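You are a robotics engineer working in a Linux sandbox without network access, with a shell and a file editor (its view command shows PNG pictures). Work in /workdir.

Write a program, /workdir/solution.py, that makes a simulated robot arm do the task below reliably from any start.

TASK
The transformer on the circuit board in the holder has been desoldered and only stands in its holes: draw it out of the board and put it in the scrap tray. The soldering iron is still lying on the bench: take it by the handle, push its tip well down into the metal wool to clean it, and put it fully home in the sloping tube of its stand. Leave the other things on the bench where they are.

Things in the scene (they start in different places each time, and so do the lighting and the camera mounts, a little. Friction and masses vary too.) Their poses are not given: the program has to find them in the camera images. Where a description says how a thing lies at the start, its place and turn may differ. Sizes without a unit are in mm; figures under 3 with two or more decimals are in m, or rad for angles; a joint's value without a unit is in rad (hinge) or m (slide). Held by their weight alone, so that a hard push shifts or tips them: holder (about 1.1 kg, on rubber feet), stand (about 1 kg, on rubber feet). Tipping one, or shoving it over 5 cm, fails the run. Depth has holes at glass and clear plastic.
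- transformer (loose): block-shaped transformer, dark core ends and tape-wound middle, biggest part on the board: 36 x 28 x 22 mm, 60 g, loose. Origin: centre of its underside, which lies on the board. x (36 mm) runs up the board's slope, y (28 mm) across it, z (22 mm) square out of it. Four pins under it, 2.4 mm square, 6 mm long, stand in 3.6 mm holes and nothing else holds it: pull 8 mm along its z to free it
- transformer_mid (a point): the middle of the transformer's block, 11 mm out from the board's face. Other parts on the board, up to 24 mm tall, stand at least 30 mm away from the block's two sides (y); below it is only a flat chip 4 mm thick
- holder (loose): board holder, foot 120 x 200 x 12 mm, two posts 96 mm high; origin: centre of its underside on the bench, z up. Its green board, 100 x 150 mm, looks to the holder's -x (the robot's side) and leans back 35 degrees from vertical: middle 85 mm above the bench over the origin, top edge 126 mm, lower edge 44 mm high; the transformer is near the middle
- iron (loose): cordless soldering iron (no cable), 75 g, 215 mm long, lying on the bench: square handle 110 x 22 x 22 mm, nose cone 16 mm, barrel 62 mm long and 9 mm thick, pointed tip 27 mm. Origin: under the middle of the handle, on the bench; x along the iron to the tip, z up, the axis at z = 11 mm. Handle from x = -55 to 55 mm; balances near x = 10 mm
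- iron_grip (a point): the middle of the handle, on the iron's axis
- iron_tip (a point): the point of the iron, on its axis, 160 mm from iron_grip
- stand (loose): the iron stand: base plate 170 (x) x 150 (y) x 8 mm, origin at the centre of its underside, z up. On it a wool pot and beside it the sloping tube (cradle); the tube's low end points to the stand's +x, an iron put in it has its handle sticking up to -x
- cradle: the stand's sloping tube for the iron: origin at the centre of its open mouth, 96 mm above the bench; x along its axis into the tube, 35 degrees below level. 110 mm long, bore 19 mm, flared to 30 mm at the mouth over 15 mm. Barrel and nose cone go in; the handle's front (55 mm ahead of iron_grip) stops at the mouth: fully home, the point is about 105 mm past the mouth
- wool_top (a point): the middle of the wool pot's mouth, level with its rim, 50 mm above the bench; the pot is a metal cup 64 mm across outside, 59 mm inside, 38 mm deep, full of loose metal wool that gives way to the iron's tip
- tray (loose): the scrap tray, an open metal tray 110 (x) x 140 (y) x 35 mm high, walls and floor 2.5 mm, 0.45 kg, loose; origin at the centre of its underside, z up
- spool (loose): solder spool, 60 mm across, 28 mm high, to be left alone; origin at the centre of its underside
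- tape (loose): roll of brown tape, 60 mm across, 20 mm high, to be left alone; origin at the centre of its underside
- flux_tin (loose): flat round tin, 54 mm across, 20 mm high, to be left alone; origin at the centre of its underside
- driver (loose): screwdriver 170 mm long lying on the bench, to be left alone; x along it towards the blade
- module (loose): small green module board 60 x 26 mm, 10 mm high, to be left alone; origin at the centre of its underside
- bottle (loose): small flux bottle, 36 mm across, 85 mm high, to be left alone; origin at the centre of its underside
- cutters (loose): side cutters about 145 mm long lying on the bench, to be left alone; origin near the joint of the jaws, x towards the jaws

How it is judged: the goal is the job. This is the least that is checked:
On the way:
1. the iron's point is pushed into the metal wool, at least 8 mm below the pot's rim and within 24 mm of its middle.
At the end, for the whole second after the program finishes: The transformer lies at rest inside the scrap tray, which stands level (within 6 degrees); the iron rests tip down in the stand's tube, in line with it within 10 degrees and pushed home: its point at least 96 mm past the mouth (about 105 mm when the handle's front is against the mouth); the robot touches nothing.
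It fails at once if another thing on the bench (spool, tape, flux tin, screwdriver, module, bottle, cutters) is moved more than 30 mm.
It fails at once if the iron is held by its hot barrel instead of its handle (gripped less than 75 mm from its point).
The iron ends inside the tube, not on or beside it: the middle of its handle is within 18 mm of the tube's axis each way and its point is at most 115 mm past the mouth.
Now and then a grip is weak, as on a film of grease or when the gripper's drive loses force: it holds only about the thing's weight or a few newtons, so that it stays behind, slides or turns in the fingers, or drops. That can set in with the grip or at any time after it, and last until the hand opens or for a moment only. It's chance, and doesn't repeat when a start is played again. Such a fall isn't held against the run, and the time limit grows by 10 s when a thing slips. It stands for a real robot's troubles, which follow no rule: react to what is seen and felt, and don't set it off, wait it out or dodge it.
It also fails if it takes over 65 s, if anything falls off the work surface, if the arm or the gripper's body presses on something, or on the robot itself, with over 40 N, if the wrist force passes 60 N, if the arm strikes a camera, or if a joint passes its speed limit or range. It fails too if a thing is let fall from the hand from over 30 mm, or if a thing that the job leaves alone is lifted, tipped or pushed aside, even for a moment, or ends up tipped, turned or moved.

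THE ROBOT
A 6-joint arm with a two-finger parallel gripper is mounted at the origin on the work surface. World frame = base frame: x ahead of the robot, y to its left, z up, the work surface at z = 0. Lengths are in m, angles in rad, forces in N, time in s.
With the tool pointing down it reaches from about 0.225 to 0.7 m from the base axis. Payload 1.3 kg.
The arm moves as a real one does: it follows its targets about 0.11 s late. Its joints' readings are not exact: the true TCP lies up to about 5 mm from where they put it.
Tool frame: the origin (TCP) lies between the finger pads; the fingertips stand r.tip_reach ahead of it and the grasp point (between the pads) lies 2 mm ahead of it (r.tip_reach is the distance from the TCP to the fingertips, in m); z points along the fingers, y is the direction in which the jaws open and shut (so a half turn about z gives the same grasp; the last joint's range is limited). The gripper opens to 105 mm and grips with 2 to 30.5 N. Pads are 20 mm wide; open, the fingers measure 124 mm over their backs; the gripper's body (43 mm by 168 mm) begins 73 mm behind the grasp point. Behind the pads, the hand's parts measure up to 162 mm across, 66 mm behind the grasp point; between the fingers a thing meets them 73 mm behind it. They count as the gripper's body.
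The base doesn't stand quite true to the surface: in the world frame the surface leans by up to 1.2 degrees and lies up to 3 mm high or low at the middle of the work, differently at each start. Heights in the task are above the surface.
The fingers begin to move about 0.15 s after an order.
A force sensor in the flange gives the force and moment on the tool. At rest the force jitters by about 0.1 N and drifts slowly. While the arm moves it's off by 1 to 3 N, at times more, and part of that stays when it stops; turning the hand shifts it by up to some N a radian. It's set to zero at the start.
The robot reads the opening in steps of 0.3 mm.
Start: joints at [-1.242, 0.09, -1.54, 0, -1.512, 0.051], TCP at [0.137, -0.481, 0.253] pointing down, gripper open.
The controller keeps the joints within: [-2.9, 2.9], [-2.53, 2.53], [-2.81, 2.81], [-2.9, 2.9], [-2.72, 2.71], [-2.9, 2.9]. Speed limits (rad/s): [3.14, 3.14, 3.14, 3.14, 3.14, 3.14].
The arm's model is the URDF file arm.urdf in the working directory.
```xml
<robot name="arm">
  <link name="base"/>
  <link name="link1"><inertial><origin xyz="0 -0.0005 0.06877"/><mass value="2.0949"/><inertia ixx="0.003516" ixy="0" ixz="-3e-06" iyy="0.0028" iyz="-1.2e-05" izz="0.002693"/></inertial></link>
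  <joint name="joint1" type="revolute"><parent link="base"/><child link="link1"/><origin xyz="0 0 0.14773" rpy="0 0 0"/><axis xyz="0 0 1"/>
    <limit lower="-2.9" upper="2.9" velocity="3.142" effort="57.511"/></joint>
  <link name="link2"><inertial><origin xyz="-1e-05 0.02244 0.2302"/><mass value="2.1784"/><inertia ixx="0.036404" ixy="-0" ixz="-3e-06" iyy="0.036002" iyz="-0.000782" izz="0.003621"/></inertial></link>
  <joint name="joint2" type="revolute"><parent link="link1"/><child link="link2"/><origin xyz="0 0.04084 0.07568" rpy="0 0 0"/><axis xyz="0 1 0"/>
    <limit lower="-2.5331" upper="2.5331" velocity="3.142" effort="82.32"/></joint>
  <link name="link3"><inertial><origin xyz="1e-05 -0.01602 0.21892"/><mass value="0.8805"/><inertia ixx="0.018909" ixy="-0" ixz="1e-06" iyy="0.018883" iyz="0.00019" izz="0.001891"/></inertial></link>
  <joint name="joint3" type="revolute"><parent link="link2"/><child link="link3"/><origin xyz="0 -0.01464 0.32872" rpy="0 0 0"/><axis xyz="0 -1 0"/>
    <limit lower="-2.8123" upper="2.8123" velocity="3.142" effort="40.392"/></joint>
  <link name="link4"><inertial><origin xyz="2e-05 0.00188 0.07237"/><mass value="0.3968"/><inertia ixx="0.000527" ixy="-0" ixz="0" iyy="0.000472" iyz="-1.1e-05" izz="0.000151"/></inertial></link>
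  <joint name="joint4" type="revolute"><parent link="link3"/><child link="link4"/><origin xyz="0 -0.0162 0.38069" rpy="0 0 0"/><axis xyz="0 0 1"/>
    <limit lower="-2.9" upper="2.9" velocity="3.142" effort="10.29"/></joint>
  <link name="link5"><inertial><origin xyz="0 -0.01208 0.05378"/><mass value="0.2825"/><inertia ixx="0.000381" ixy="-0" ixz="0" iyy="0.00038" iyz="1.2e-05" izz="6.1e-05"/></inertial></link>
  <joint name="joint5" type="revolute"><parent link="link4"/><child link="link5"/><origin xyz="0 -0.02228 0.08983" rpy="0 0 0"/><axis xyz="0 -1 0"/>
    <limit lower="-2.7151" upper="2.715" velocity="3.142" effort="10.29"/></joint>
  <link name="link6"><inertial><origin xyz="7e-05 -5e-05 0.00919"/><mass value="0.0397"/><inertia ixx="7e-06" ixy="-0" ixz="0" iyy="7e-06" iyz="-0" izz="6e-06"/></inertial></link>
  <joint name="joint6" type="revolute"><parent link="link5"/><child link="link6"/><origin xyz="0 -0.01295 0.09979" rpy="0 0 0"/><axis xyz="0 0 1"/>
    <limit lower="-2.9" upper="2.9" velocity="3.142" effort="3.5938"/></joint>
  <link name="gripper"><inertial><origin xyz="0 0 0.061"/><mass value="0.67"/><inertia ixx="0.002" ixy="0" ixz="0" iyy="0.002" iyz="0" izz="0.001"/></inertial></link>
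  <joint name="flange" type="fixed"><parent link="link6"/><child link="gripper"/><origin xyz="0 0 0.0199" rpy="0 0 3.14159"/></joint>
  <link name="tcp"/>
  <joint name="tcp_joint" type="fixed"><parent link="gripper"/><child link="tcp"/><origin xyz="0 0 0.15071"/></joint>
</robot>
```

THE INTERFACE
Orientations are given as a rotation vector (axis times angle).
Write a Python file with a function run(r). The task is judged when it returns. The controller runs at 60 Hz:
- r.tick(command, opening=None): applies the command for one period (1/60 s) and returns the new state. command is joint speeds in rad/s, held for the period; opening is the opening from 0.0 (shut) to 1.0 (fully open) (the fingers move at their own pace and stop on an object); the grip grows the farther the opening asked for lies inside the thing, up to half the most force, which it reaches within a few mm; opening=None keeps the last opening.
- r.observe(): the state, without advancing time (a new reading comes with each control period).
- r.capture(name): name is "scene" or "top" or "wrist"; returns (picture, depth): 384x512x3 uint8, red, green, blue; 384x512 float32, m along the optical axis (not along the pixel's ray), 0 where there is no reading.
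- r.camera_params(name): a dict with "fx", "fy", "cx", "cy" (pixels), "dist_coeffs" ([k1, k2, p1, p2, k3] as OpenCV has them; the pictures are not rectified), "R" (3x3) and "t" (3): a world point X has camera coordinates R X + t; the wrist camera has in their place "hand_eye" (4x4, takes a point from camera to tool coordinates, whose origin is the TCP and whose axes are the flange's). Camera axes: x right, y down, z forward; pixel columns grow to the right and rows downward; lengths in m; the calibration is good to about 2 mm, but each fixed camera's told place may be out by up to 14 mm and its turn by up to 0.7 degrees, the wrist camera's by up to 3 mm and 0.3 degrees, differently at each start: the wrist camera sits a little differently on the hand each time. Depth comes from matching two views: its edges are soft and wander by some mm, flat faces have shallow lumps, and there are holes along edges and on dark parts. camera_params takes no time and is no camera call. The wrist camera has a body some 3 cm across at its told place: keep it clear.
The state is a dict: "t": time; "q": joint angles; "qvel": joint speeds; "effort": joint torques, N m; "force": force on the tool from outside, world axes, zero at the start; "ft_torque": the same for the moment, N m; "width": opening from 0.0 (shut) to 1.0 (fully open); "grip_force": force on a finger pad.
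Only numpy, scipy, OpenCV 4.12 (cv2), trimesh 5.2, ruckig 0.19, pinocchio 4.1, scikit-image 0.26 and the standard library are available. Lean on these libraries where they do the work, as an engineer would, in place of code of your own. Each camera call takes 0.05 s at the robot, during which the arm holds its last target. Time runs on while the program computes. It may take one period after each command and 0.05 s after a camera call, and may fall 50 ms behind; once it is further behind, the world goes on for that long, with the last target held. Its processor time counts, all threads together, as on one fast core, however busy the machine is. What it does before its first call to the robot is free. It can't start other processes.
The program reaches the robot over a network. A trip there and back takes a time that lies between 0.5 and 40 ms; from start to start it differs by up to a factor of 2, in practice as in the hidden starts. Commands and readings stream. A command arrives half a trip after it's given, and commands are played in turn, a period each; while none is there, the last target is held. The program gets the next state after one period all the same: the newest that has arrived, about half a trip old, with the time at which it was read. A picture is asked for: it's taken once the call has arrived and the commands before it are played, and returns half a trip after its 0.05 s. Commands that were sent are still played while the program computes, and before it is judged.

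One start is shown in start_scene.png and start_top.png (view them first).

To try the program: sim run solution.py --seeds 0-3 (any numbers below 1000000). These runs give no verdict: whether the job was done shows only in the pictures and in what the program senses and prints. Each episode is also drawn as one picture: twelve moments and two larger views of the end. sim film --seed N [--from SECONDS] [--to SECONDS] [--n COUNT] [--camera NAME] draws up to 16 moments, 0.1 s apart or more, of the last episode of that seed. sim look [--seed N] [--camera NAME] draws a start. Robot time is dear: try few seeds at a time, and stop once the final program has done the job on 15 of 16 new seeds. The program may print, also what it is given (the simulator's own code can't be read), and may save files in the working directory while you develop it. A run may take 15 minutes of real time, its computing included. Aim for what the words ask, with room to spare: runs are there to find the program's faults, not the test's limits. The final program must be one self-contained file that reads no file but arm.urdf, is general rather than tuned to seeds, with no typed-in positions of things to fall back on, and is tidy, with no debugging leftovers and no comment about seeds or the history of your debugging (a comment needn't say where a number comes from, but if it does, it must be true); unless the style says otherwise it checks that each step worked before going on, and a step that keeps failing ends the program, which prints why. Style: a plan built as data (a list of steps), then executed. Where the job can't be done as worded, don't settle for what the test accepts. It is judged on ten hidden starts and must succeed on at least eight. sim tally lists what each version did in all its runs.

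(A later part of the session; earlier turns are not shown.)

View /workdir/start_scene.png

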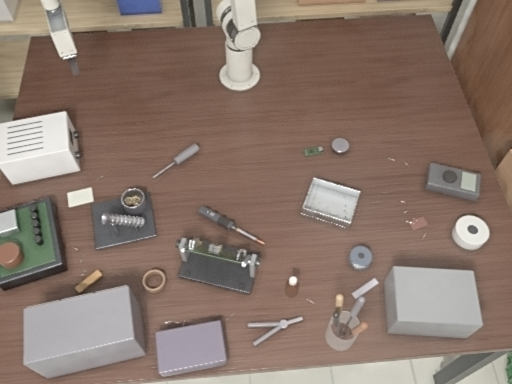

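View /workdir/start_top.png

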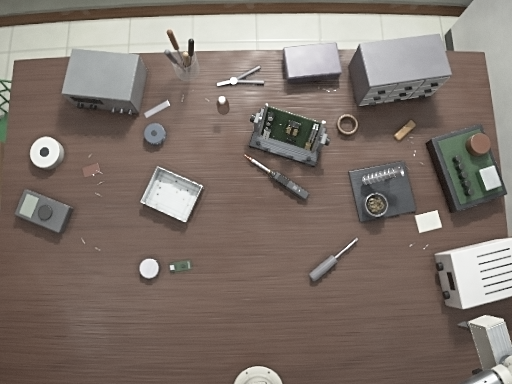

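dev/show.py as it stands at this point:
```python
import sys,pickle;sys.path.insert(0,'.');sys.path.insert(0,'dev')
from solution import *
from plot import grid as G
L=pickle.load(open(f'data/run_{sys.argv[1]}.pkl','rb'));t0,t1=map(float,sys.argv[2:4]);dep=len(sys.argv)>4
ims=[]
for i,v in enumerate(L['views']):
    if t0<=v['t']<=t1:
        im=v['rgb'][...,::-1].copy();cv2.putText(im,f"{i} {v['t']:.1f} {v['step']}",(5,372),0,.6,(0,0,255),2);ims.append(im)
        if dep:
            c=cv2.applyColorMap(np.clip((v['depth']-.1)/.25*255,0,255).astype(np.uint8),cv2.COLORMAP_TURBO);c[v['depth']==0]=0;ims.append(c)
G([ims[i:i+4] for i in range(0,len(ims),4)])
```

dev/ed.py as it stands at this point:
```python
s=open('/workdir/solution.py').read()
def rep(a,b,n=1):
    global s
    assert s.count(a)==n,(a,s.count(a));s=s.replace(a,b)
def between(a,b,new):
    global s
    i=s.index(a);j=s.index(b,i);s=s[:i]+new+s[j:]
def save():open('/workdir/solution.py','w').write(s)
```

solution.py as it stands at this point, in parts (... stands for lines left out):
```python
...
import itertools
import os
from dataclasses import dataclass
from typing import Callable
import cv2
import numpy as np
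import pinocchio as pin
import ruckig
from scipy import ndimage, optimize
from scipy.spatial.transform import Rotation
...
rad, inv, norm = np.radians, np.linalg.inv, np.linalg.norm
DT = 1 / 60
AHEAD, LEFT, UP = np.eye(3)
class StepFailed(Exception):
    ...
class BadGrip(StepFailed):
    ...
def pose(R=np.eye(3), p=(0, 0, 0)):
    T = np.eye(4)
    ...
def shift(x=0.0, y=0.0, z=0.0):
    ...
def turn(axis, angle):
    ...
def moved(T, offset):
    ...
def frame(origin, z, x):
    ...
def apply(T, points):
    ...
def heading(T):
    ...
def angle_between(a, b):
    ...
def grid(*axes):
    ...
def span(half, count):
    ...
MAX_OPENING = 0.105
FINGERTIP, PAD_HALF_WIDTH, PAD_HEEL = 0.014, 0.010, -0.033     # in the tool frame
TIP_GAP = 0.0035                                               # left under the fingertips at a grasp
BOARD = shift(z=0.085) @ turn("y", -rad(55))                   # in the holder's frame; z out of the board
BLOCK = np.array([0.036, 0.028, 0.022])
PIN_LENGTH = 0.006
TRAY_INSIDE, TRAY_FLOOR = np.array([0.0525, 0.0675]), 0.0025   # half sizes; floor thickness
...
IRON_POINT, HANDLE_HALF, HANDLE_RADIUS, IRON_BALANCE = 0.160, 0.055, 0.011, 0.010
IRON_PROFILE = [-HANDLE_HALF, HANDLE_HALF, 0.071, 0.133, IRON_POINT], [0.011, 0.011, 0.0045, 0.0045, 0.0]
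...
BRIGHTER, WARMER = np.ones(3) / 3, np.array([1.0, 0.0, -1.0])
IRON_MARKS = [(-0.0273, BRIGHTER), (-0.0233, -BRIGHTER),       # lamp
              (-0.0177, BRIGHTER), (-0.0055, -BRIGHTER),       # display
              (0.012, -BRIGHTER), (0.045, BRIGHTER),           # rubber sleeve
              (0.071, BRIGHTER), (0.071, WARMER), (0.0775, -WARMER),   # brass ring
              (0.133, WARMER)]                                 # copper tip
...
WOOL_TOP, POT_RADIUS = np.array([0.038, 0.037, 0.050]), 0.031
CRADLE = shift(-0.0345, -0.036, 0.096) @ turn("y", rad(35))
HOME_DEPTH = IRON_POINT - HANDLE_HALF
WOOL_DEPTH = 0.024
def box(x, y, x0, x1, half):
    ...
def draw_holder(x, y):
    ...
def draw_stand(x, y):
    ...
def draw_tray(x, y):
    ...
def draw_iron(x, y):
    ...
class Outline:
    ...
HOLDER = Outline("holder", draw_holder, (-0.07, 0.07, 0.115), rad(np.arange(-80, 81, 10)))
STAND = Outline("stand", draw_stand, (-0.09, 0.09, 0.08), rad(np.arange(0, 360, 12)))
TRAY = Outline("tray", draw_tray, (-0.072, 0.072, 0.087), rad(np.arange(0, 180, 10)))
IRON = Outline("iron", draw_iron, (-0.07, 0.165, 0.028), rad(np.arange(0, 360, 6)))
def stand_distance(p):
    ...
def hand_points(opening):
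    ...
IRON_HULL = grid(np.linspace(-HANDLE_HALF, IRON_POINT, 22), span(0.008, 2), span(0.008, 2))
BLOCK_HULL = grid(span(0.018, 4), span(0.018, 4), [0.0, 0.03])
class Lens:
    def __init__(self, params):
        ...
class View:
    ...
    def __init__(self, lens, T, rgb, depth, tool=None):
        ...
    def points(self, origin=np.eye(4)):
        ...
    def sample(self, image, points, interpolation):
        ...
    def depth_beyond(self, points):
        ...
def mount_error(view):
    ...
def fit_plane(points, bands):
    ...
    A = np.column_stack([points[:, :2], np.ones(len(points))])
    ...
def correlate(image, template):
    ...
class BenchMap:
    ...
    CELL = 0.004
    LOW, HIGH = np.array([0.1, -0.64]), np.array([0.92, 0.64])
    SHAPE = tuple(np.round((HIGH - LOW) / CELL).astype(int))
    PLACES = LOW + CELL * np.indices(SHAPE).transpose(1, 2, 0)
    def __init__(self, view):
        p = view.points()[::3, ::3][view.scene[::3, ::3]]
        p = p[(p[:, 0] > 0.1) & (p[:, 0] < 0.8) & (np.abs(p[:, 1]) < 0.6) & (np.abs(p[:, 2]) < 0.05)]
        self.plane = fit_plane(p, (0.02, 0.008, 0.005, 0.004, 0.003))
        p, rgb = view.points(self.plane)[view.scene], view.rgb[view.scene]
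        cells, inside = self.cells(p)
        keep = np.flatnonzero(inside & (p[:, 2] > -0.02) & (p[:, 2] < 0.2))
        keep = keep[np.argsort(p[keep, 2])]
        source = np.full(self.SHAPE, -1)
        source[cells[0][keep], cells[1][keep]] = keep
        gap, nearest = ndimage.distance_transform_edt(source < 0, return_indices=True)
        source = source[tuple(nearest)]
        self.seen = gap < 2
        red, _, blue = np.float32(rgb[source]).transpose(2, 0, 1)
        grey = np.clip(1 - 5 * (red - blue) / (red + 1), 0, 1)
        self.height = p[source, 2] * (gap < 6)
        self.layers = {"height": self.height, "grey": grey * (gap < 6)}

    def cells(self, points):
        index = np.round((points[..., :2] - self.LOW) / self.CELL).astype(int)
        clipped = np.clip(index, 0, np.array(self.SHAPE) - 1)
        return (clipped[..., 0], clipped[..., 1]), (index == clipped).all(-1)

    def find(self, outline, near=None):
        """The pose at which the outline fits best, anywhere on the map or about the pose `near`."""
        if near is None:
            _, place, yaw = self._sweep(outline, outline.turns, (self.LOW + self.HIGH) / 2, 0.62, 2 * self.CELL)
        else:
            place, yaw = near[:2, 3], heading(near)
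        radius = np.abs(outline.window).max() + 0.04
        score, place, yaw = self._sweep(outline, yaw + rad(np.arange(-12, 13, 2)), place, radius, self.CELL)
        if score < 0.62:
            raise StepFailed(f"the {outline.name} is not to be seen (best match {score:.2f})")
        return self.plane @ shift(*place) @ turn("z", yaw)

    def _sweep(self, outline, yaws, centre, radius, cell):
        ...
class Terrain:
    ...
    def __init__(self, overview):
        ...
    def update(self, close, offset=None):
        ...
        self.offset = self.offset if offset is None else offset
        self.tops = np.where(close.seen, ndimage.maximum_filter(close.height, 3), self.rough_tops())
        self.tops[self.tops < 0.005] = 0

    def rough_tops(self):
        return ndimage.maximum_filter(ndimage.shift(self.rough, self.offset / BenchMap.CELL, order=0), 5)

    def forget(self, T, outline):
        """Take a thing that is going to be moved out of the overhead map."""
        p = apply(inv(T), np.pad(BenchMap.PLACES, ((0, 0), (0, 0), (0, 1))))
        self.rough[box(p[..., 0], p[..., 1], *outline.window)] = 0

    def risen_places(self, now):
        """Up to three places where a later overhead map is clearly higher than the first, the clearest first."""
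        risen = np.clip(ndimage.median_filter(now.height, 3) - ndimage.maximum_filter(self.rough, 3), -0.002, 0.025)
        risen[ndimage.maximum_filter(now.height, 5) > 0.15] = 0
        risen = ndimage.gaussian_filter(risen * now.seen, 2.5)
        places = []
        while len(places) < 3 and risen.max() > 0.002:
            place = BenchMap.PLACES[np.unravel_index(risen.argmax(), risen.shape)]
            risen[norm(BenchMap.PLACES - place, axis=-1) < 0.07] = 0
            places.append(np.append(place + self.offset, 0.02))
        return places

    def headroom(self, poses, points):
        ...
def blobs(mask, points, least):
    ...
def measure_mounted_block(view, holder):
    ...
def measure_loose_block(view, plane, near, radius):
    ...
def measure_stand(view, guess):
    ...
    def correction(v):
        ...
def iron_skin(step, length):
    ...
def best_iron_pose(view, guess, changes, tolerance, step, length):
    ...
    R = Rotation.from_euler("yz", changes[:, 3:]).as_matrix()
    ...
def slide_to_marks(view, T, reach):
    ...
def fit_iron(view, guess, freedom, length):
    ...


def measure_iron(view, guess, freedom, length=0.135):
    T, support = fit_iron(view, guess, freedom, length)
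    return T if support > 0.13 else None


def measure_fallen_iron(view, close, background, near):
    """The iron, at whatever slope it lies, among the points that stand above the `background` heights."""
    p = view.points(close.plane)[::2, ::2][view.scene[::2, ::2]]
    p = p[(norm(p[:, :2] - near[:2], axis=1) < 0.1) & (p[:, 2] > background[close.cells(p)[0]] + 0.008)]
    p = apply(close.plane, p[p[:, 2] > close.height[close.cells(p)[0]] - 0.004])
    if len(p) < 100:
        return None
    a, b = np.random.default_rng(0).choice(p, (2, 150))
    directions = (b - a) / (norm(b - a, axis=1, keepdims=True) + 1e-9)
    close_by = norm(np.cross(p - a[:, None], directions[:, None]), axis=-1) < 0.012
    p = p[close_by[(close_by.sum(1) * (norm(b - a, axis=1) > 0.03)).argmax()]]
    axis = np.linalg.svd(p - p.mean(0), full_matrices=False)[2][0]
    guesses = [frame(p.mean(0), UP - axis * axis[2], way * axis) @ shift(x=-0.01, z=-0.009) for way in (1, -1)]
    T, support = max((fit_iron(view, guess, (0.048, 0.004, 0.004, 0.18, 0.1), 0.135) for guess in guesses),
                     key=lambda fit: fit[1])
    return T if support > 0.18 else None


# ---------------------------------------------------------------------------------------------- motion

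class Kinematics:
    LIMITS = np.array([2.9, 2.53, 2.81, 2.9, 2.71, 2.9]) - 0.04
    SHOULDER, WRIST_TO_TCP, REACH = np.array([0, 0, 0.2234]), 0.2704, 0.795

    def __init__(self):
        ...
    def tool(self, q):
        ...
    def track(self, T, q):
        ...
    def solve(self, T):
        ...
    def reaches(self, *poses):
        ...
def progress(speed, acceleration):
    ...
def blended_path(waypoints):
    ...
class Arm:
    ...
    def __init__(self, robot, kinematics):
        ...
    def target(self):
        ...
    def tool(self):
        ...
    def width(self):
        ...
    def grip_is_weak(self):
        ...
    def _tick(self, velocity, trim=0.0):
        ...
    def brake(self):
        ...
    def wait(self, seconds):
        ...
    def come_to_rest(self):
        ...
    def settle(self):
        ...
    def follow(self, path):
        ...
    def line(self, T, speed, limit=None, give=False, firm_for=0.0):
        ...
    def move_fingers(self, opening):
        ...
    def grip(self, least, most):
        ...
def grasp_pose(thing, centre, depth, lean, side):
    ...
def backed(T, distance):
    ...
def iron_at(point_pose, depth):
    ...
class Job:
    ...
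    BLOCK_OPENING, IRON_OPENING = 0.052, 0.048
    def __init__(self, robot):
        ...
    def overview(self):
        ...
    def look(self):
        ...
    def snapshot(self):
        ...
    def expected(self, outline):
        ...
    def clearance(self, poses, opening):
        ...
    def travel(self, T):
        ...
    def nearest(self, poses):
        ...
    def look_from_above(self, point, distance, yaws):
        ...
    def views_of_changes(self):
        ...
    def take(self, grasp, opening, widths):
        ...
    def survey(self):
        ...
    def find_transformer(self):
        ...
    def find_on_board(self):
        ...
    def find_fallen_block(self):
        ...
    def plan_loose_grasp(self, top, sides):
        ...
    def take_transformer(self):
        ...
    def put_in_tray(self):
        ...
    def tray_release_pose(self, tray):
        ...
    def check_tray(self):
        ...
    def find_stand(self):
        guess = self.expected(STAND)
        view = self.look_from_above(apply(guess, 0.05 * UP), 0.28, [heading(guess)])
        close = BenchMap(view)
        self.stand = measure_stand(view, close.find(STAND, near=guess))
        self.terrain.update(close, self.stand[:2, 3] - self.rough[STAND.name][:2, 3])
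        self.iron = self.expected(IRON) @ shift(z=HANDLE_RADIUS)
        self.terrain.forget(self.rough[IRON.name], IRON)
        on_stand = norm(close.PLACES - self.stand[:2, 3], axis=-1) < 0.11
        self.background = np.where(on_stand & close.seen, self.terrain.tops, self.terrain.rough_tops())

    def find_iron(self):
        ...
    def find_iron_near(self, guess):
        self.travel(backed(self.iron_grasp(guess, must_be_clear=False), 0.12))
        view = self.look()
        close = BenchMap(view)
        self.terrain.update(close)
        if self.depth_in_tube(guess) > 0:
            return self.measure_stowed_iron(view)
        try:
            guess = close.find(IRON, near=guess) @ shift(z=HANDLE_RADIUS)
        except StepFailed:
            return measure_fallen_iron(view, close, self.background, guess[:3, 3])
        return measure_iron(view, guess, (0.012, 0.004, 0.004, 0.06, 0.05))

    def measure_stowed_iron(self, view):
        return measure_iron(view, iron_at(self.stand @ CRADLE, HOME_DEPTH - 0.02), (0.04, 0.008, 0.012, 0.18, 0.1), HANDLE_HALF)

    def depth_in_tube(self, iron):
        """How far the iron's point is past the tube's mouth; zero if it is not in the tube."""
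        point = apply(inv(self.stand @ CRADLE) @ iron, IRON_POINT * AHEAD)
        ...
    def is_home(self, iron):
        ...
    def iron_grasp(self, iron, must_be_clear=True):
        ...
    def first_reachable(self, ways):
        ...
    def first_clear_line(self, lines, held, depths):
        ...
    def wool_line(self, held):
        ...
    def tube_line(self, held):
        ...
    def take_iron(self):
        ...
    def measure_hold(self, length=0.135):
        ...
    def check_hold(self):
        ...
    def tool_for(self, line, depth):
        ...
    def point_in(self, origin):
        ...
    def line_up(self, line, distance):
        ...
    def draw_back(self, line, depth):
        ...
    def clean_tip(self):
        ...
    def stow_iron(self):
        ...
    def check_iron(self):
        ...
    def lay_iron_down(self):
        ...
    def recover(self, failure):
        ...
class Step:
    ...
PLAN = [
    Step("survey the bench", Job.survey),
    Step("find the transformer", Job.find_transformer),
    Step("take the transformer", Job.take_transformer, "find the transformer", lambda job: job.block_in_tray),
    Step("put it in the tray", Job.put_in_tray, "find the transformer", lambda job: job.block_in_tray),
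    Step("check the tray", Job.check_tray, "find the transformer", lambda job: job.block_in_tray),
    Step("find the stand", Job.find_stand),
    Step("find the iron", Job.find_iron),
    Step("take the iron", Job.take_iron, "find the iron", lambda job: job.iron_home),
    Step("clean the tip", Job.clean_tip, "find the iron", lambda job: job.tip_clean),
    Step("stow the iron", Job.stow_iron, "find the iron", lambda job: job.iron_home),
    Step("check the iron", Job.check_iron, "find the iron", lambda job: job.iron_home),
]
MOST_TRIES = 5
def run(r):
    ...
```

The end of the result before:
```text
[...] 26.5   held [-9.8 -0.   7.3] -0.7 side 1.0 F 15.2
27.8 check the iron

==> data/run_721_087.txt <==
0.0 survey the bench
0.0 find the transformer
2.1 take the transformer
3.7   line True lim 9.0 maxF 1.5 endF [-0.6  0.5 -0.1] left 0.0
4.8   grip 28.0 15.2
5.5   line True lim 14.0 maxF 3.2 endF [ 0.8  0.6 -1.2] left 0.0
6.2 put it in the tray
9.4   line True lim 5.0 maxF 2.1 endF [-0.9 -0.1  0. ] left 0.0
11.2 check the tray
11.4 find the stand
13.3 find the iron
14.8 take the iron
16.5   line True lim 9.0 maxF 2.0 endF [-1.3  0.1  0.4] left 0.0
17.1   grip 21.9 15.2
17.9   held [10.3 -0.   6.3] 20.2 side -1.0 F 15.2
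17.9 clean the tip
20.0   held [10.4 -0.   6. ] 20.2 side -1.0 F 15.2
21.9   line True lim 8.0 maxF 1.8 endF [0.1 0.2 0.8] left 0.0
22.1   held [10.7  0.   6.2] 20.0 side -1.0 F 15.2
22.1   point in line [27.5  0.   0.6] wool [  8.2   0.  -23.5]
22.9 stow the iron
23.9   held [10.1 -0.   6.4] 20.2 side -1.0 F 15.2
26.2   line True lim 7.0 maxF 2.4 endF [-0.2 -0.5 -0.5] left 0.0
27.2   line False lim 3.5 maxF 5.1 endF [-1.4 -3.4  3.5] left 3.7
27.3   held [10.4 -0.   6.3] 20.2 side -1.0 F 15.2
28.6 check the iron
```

```bash
cd /workdir; python3 dev/show.py 642_101 12 32 d
```

View /workdir/m.png

View /workdir/pics/film_21_0.png

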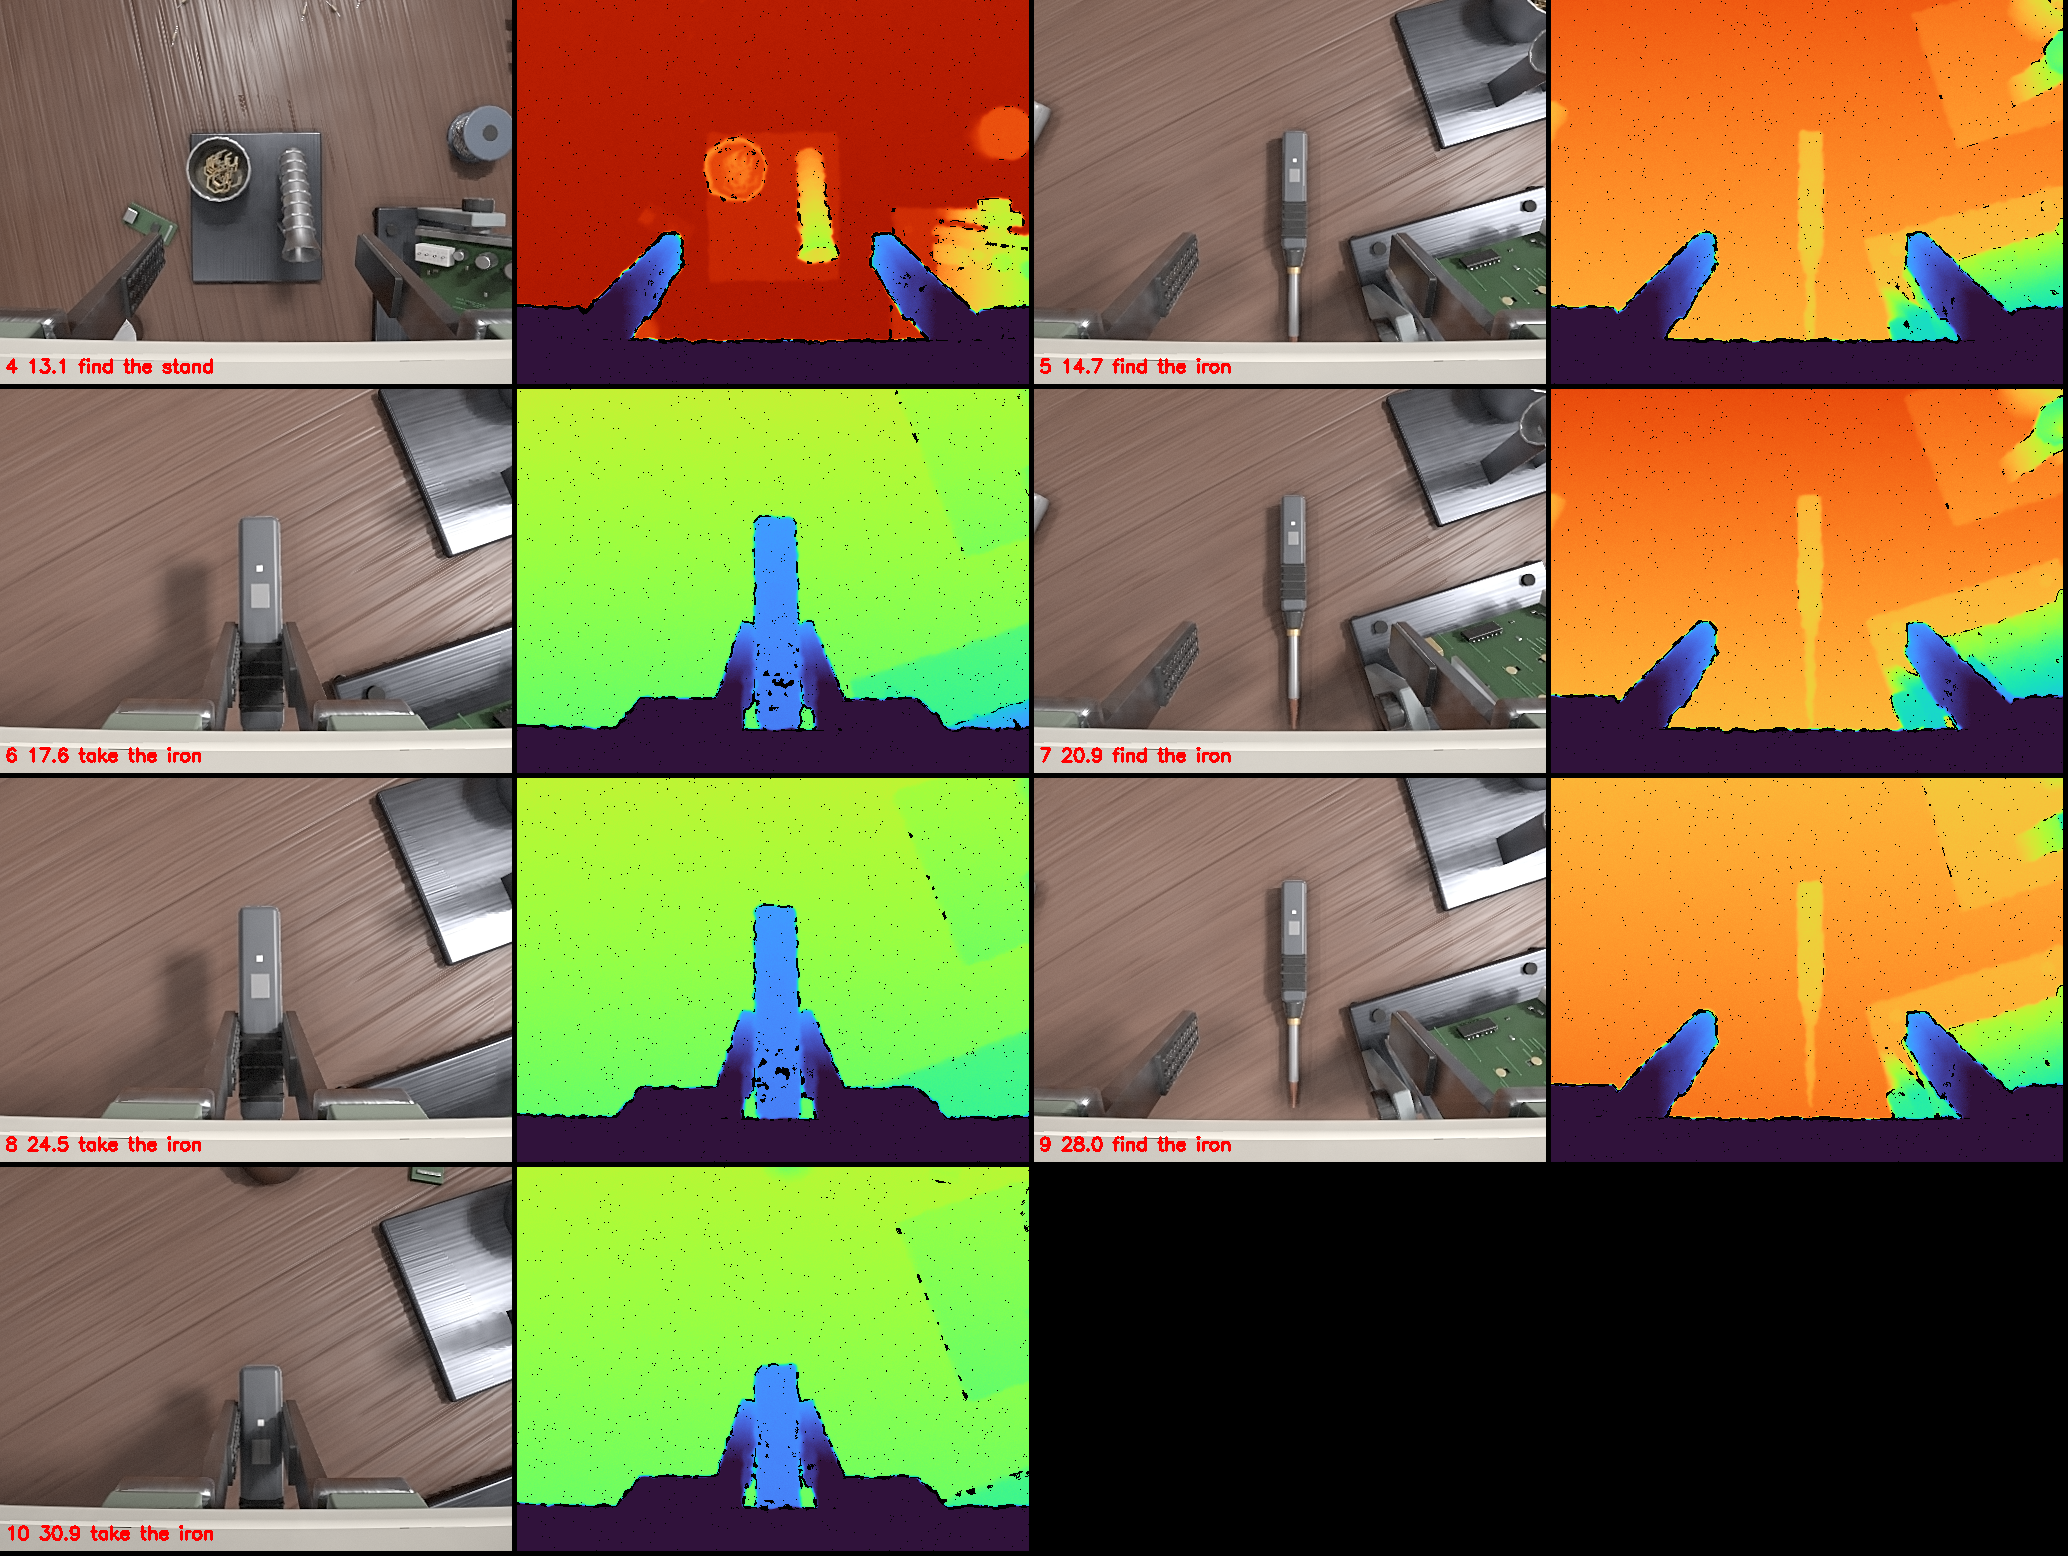

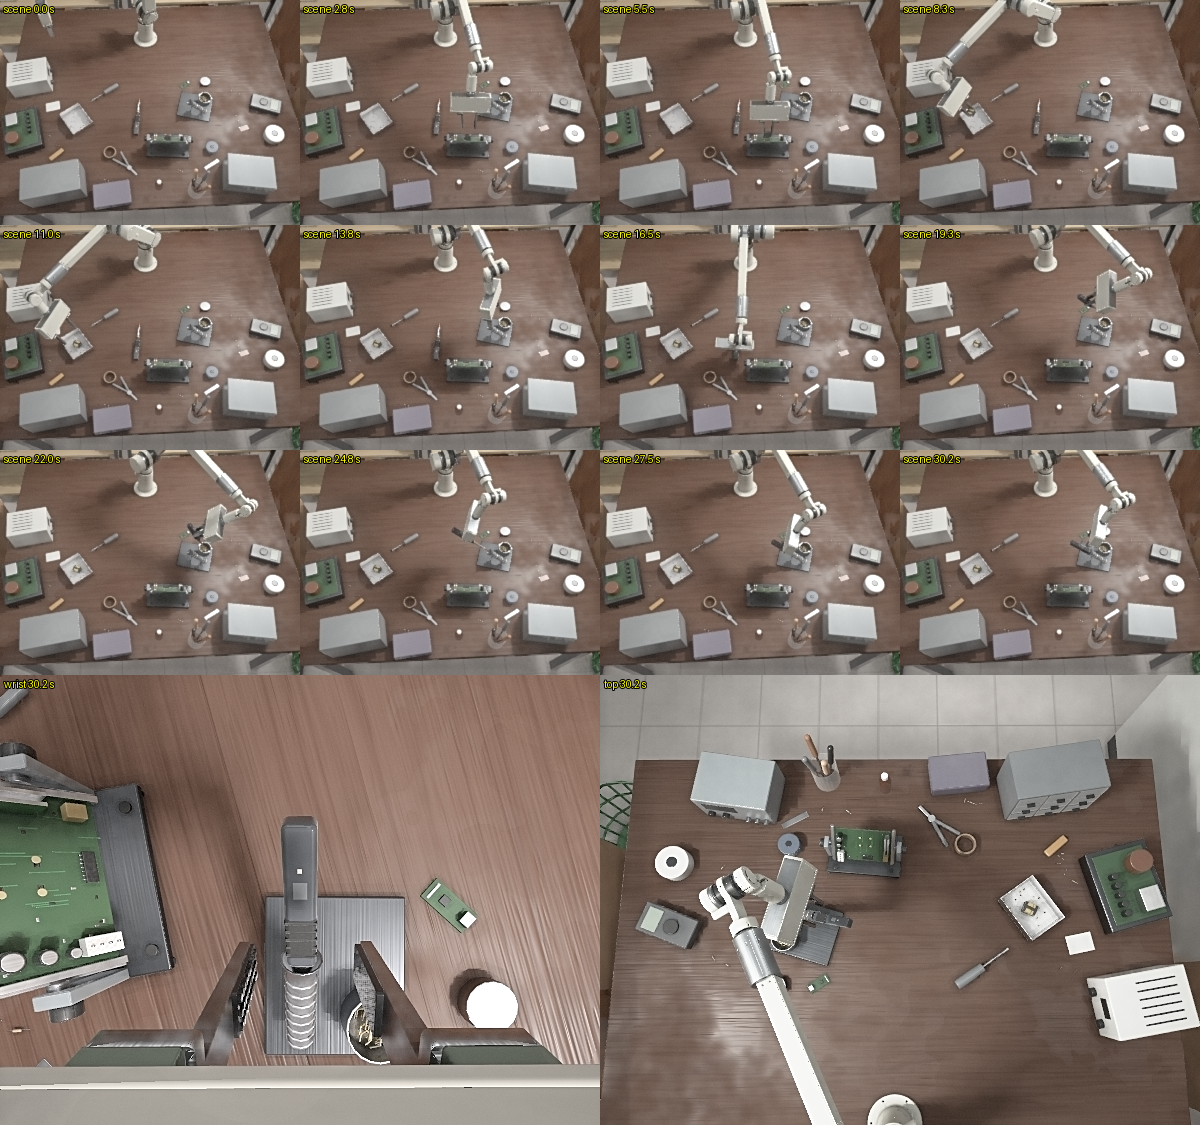

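```bash
cd /workdir; cat > dev/t4.py <<'E'
import sys,pickle,time;sys.path.insert(0,'.');sys.path.insert(0,'dev')
import solution as S
from solution import *
np.set_printoptions(precision=1,suppress=True)
L=pickle.load(open(f'data/run_642_101.pkl','rb'));lens=Lens(L['views'][0]['p']);J=L['job'];print(J['rough']['iron'][:3,3]*1e3,np.degrees(heading(J['rough']['iron'])))
f=S.fit_iron
def g(*a):
    T,s=f(*a);print('   guess',a[1][:3,3]*1e3,np.degrees(heading(a[1])).round(),'fit',T[:3,3]*1e3,np.degrees(heading(T)).round(),s,slide_to_marks(a[0],T,.005)[1]);return T,s
S.fit_iron=g
for i,d in enumerate(L['views']):
    v=View(lens,d['T'],d['rgb'],d['depth'],d['tool']);t=time.time()
    if d['step']=='find the iron':
        c=BenchMap(v);print(i,c._sweep(IRON,rad(np.arange(-40,-14,2)),J['rough']['iron'][:2,3],.205,.004))
        F=measure_fallen_iron(v,c,J['background'],J['rough']['iron'][:3,3])
E
python3 dev/t4.py
```

```text
[495.6 -14.7  10.6] 151.99719543868943
5 (np.float32(0.9531802), array([ 0.5, -0. ]), np.float64(-0.4886921905584123))
   guess [475.  -16.8   9.1] -28.0 fit [471.4 -13.8   7.8] -28.0 0.421481641647608 8.073337932764156
   guess [492.6 -26.3   8.3] 152.0 fit [505.5 -33.9   6.5] 150.0 0.10795428429568668 2.3236557112432346
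7 (np.float32(0.9379873), array([ 0.5, -0. ]), np.float64(-0.5235987755982988))
   guess [461.3  -9.2   8.7] -29.0 fit [455.5  -6.2   7.8] -29.0 0.4290620456856952 8.297937915575273
   guess [478.7 -19.    7.8] 151.0 fit [474.4 -16.1   7.4] 150.0 0.1847168442150518 2.2903101960405317
9 (np.float32(0.9357393), array([ 0.5, -0. ]), np.float64(-0.5235987755982988))
   guess [460.3  -8.4   9. ] -30.0 fit [456.4  -5.8   8. ] -30.0 0.42096120701137973 8.168037657073386
   guess [477.7 -18.3   8.2] 150.0 fit [490.8 -26.1   7.2] 149.0 0.10476142878945979 2.2730871087060383
11 (np.float32(0.9204231), array([ 0.5, -0. ]), np.float64(-0.4886921905584123))
   guess [504.1 -33.4   9.2] -30.0 fit [504.8 -33.9   7.7] -29.0 0.38835185066442857 7.675293103769645
   guess [521.4 -43.4   8.7] 150.0 fit [539.1 -54.    6.8] 149.0 0.10533744632232461 2.2976902712373084
13 (np.float32(0.94268817), array([ 0.5, -0. ]), np.float64(-0.5235987755982988))
   guess [458.8  -7.9   8.9] -30.0 fit [455.6  -5.5   7.5] -30.0 0.4129003397298968 8.11231656523471
   guess [476.1 -17.8   8. ] 150.0 fit [489.5 -26.8   7.3] 149.0 0.0943947008966182 2.8099754849850465
```

```bash
cd /workdir; python3 - <<'E'
import sys;sys.path.insert(0,'dev')
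from ed import *
rep('''        self.layers = {"height": self.height, "grey": grey * (gap < 6)}
''','''        self.layers = {"height": self.height.copy(), "grey": grey * (gap < 6)}
''')
rep('''    def find(self, outline, near=None):
        """The pose at which the outline fits best, anywhere on the map or about the pose `near`."""
''','''    def covered_by(self, outline, T):
        x, y = ((self.PLACES - T[:2, 3]) @ T[:2, :2]).transpose(2, 0, 1)
        return box(x, y, *outline.window)

    def find(self, outline, near=None):
        """The pose at which the outline fits best, anywhere on the map or about the pose `near`.

        What is found is blanked out, so that it cannot disturb the search for smaller things.
        """
''')
rep('''        return self.plane @ shift(*place) @ turn("z", yaw)
''','''        T = self.plane @ shift(*place) @ turn("z", yaw)
        for layer in self.layers.values():
            layer[self.covered_by(outline, T)] = 0
        return T
''')
between('    def forget(','    def risen_places','''    def forget(self, outline, T):
        """Take a low thing that is going to be moved out of the overhead map."""
        self.rough[self.overview.covered_by(outline, T) & (self.rough < 0.03)] = 0

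''')
rep("forget(self.rough[IRON.name], IRON)","forget(IRON, self.rough[IRON.name])")
between('def measure_fallen_iron','# ---------------------------------------------------------------------------------------------- motion','''def measure_lying_iron(view, close, background, near):
    """The iron, whichever way it points or slopes, among the points that stand above the `background` heights."""
    p = view.points(close.plane)[::2, ::2][view.scene[::2, ::2]]
    cells = close.cells(p)[0]
    new = (p[:, 2] > background[cells] + 0.008) & (p[:, 2] > close.height[cells] - 0.004)
    p = apply(close.plane, p[new & (norm(p[:, :2] - near[:2], axis=1) < 0.11)])
    for _ in range(3):
        if len(p) < 100:
            break
        a, b = np.random.default_rng(0).choice(p, (2, 150))
        lengths = norm(b - a, axis=1, keepdims=True)
        on_lines = (norm(np.cross(p - a[:, None], (b - a)[:, None]), axis=-1) < 0.013 * lengths) & (lengths > 0.02)
        on_line = on_lines[on_lines.sum(1).argmax()]
        if on_line.sum() < 60:
            break
        middle = np.median(p[on_line], axis=0)
        axis = np.linalg.svd(p[on_line] - middle, full_matrices=False)[2][0]
        guesses = [frame(middle, UP - axis * axis[2], way * axis) @ shift(x=-0.01, z=-0.01) for way in (1, -1)]
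        T, support = max((fit_iron(view, guess, (0.054, 0.004, 0.004, 0.18, 0.1), 0.135) for guess in guesses),
                         key=lambda fit: fit[1])
        if support > 0.25:
            return T
        p = p[~on_line]
    return None


''')
between('        try:\n            guess = close.find(IRON','    def measure_stowed_iron','''        return measure_lying_iron(view, close, self.background, guess[:3, 3])

''')
rep("measure_fallen_iron","measure_lying_iron")
save()
E
cat > dev/t5.py <<'E'
import sys,pickle,time,glob;sys.path.insert(0,'.');sys.path.insert(0,'dev')
from solution import *
np.set_printoptions(precision=1,suppress=True)
for f in sorted(glob.glob('data/s*.pkl')+glob.glob('data/run_*.pkl')):
    d=pickle.load(open(f,'rb'));im,dep,p=d['top'][0] if 'run' in f else d['top']
    m=BenchMap(View(Lens(p),inv(pose(p['R'],p['t'])),im,dep));out=[]
    for o in(HOLDER,STAND,TRAY,IRON):
        sw=lambda turns=o.turns:m._sweep(o,turns,(m.LOW+m.HIGH)/2,.62,.008)
        a=sw()
        if o is IRON: fl=m._sweep(o,a[2]+np.pi+rad(np.arange(-6,7,2)),a[1],.25,.008)[0]
        T=m.find(o);out.append(f'{o.name} {a[0]:.2f}/{sw()[0]:.2f} {np.degrees(heading(T)):4.0f}')
    print(f[5:-4],*out,'flip %.2f'%fl,sep=' | ')
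    if 'run' in f:
      lens=Lens(d['views'][0]['p']);J=d['job']
      for v in d['views']:
        if v['step']=='find the iron':
            v=View(lens,v['T'],v['rgb'],v['depth'],v['tool']);t=time.time();I=measure_lying_iron(v,BenchMap(v),J['background'],J['rough']['iron'][:3,3]);print('     ',None if I is None else (I[:3,3]*1e3,round(np.degrees(heading(I)))),round(time.time()-t,2))
E
python3 dev/t5.py
```

```text
run_642_101 | holder 0.93/0.76  -12 | stand 0.92/0.66   78 | tray 0.80/0.40  112 | iron 0.87/0.85  -52 | flip 0.83
      (array([470.8, -14.9,   7.8]), -27) 0.09
      (array([455.4,  -5.6,   7.6]), -30) 0.09
      (array([456.4,  -5.8,   7.9]), -29) 0.09
      (array([504.4, -34.1,   7.5]), -30) 0.09
      (array([455.3,  -6. ,   7.6]), -30) 0.09
run_665_139 | holder 0.94/0.88   40 | stand 0.93/0.69   92 | tray 0.82/0.39   90 | iron 0.90/0.89   18 | flip 0.89
      (array([471.9, -46.1,  10.8]), 19) 0.09
run_667_100 | holder 0.92/0.85   -2 | stand 0.90/0.69   92 | tray 0.84/0.41   72 | iron 0.95/0.87  100 | flip 0.86
      (array([537.5,  15.3,   6.6]), 101) 0.09
run_721_087 | holder 0.93/0.81   -6 | stand 0.95/0.65   74 | tray 0.81/0.41  124 | iron 0.92/0.86  172 | flip 0.84
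      (array([581.5, -67.4,  11.5]), 173) 0.09
s0 | holder 0.93/0.81   -6 | stand 0.95/0.65   74 | tray 0.81/0.41  124 | iron 0.92/0.86  172 | flip 0.84
s1 | holder 0.94/0.88   40 | stand 0.93/0.69   92 | tray 0.82/0.39   90 | iron 0.90/0.89   18 | flip 0.89
s10 | holder 0.94/0.81  -12 | stand 0.93/0.69   86 | tray 0.77/0.39  120 | iron 0.91/0.87   -6 | flip 0.84
s11 | holder 0.95/0.89   20 | stand 0.93/0.68   94 | tray 0.90/0.41  170 | iron 0.89/0.85 -154 | flip 0.86
s2 | holder 0.92/0.83  -22 | stand 0.94/0.68   84 | tray 0.81/0.52  122 | iron 0.90/0.82  -10 | flip 0.90
s3 | holder 0.92/0.85   -2 | stand 0.90/0.69   92 | tray 0.84/0.41   72 | iron 0.95/0.87  100 | flip 0.86
s4 | holder 0.94/0.75  -12 | stand 0.93/0.67   78 | tray 0.82/0.39  114 | iron 0.87/0.87  -28 | flip 0.87
s5 | holder 0.93/0.90  -10 | stand 0.93/0.70   88 | tray 0.80/0.43  162 | iron 0.91/0.89 -122 | flip 0.90
s6 | holder 0.94/0.86   -6 | stand 0.92/0.71   98 | tray 0.79/0.37  124 | iron 0.89/0.89 -130 | flip 0.89
s7 | holder 0.93/0.81   -6 | stand 0.95/0.66   86 | tray 0.77/0.41   52 | iron 0.94/0.88    4 | flip 0.85
s8 | holder 0.92/0.83   10 | stand 0.93/0.68   86 | tray 0.82/0.39   66 | iron 0.88/0.85  164 | flip 0.91
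s9 | holder 0.94/0.70   20 | stand 0.92/0.65   78 | tray 0.83/0.42   34 | iron 0.88/0.84  132 | flip 0.87
```

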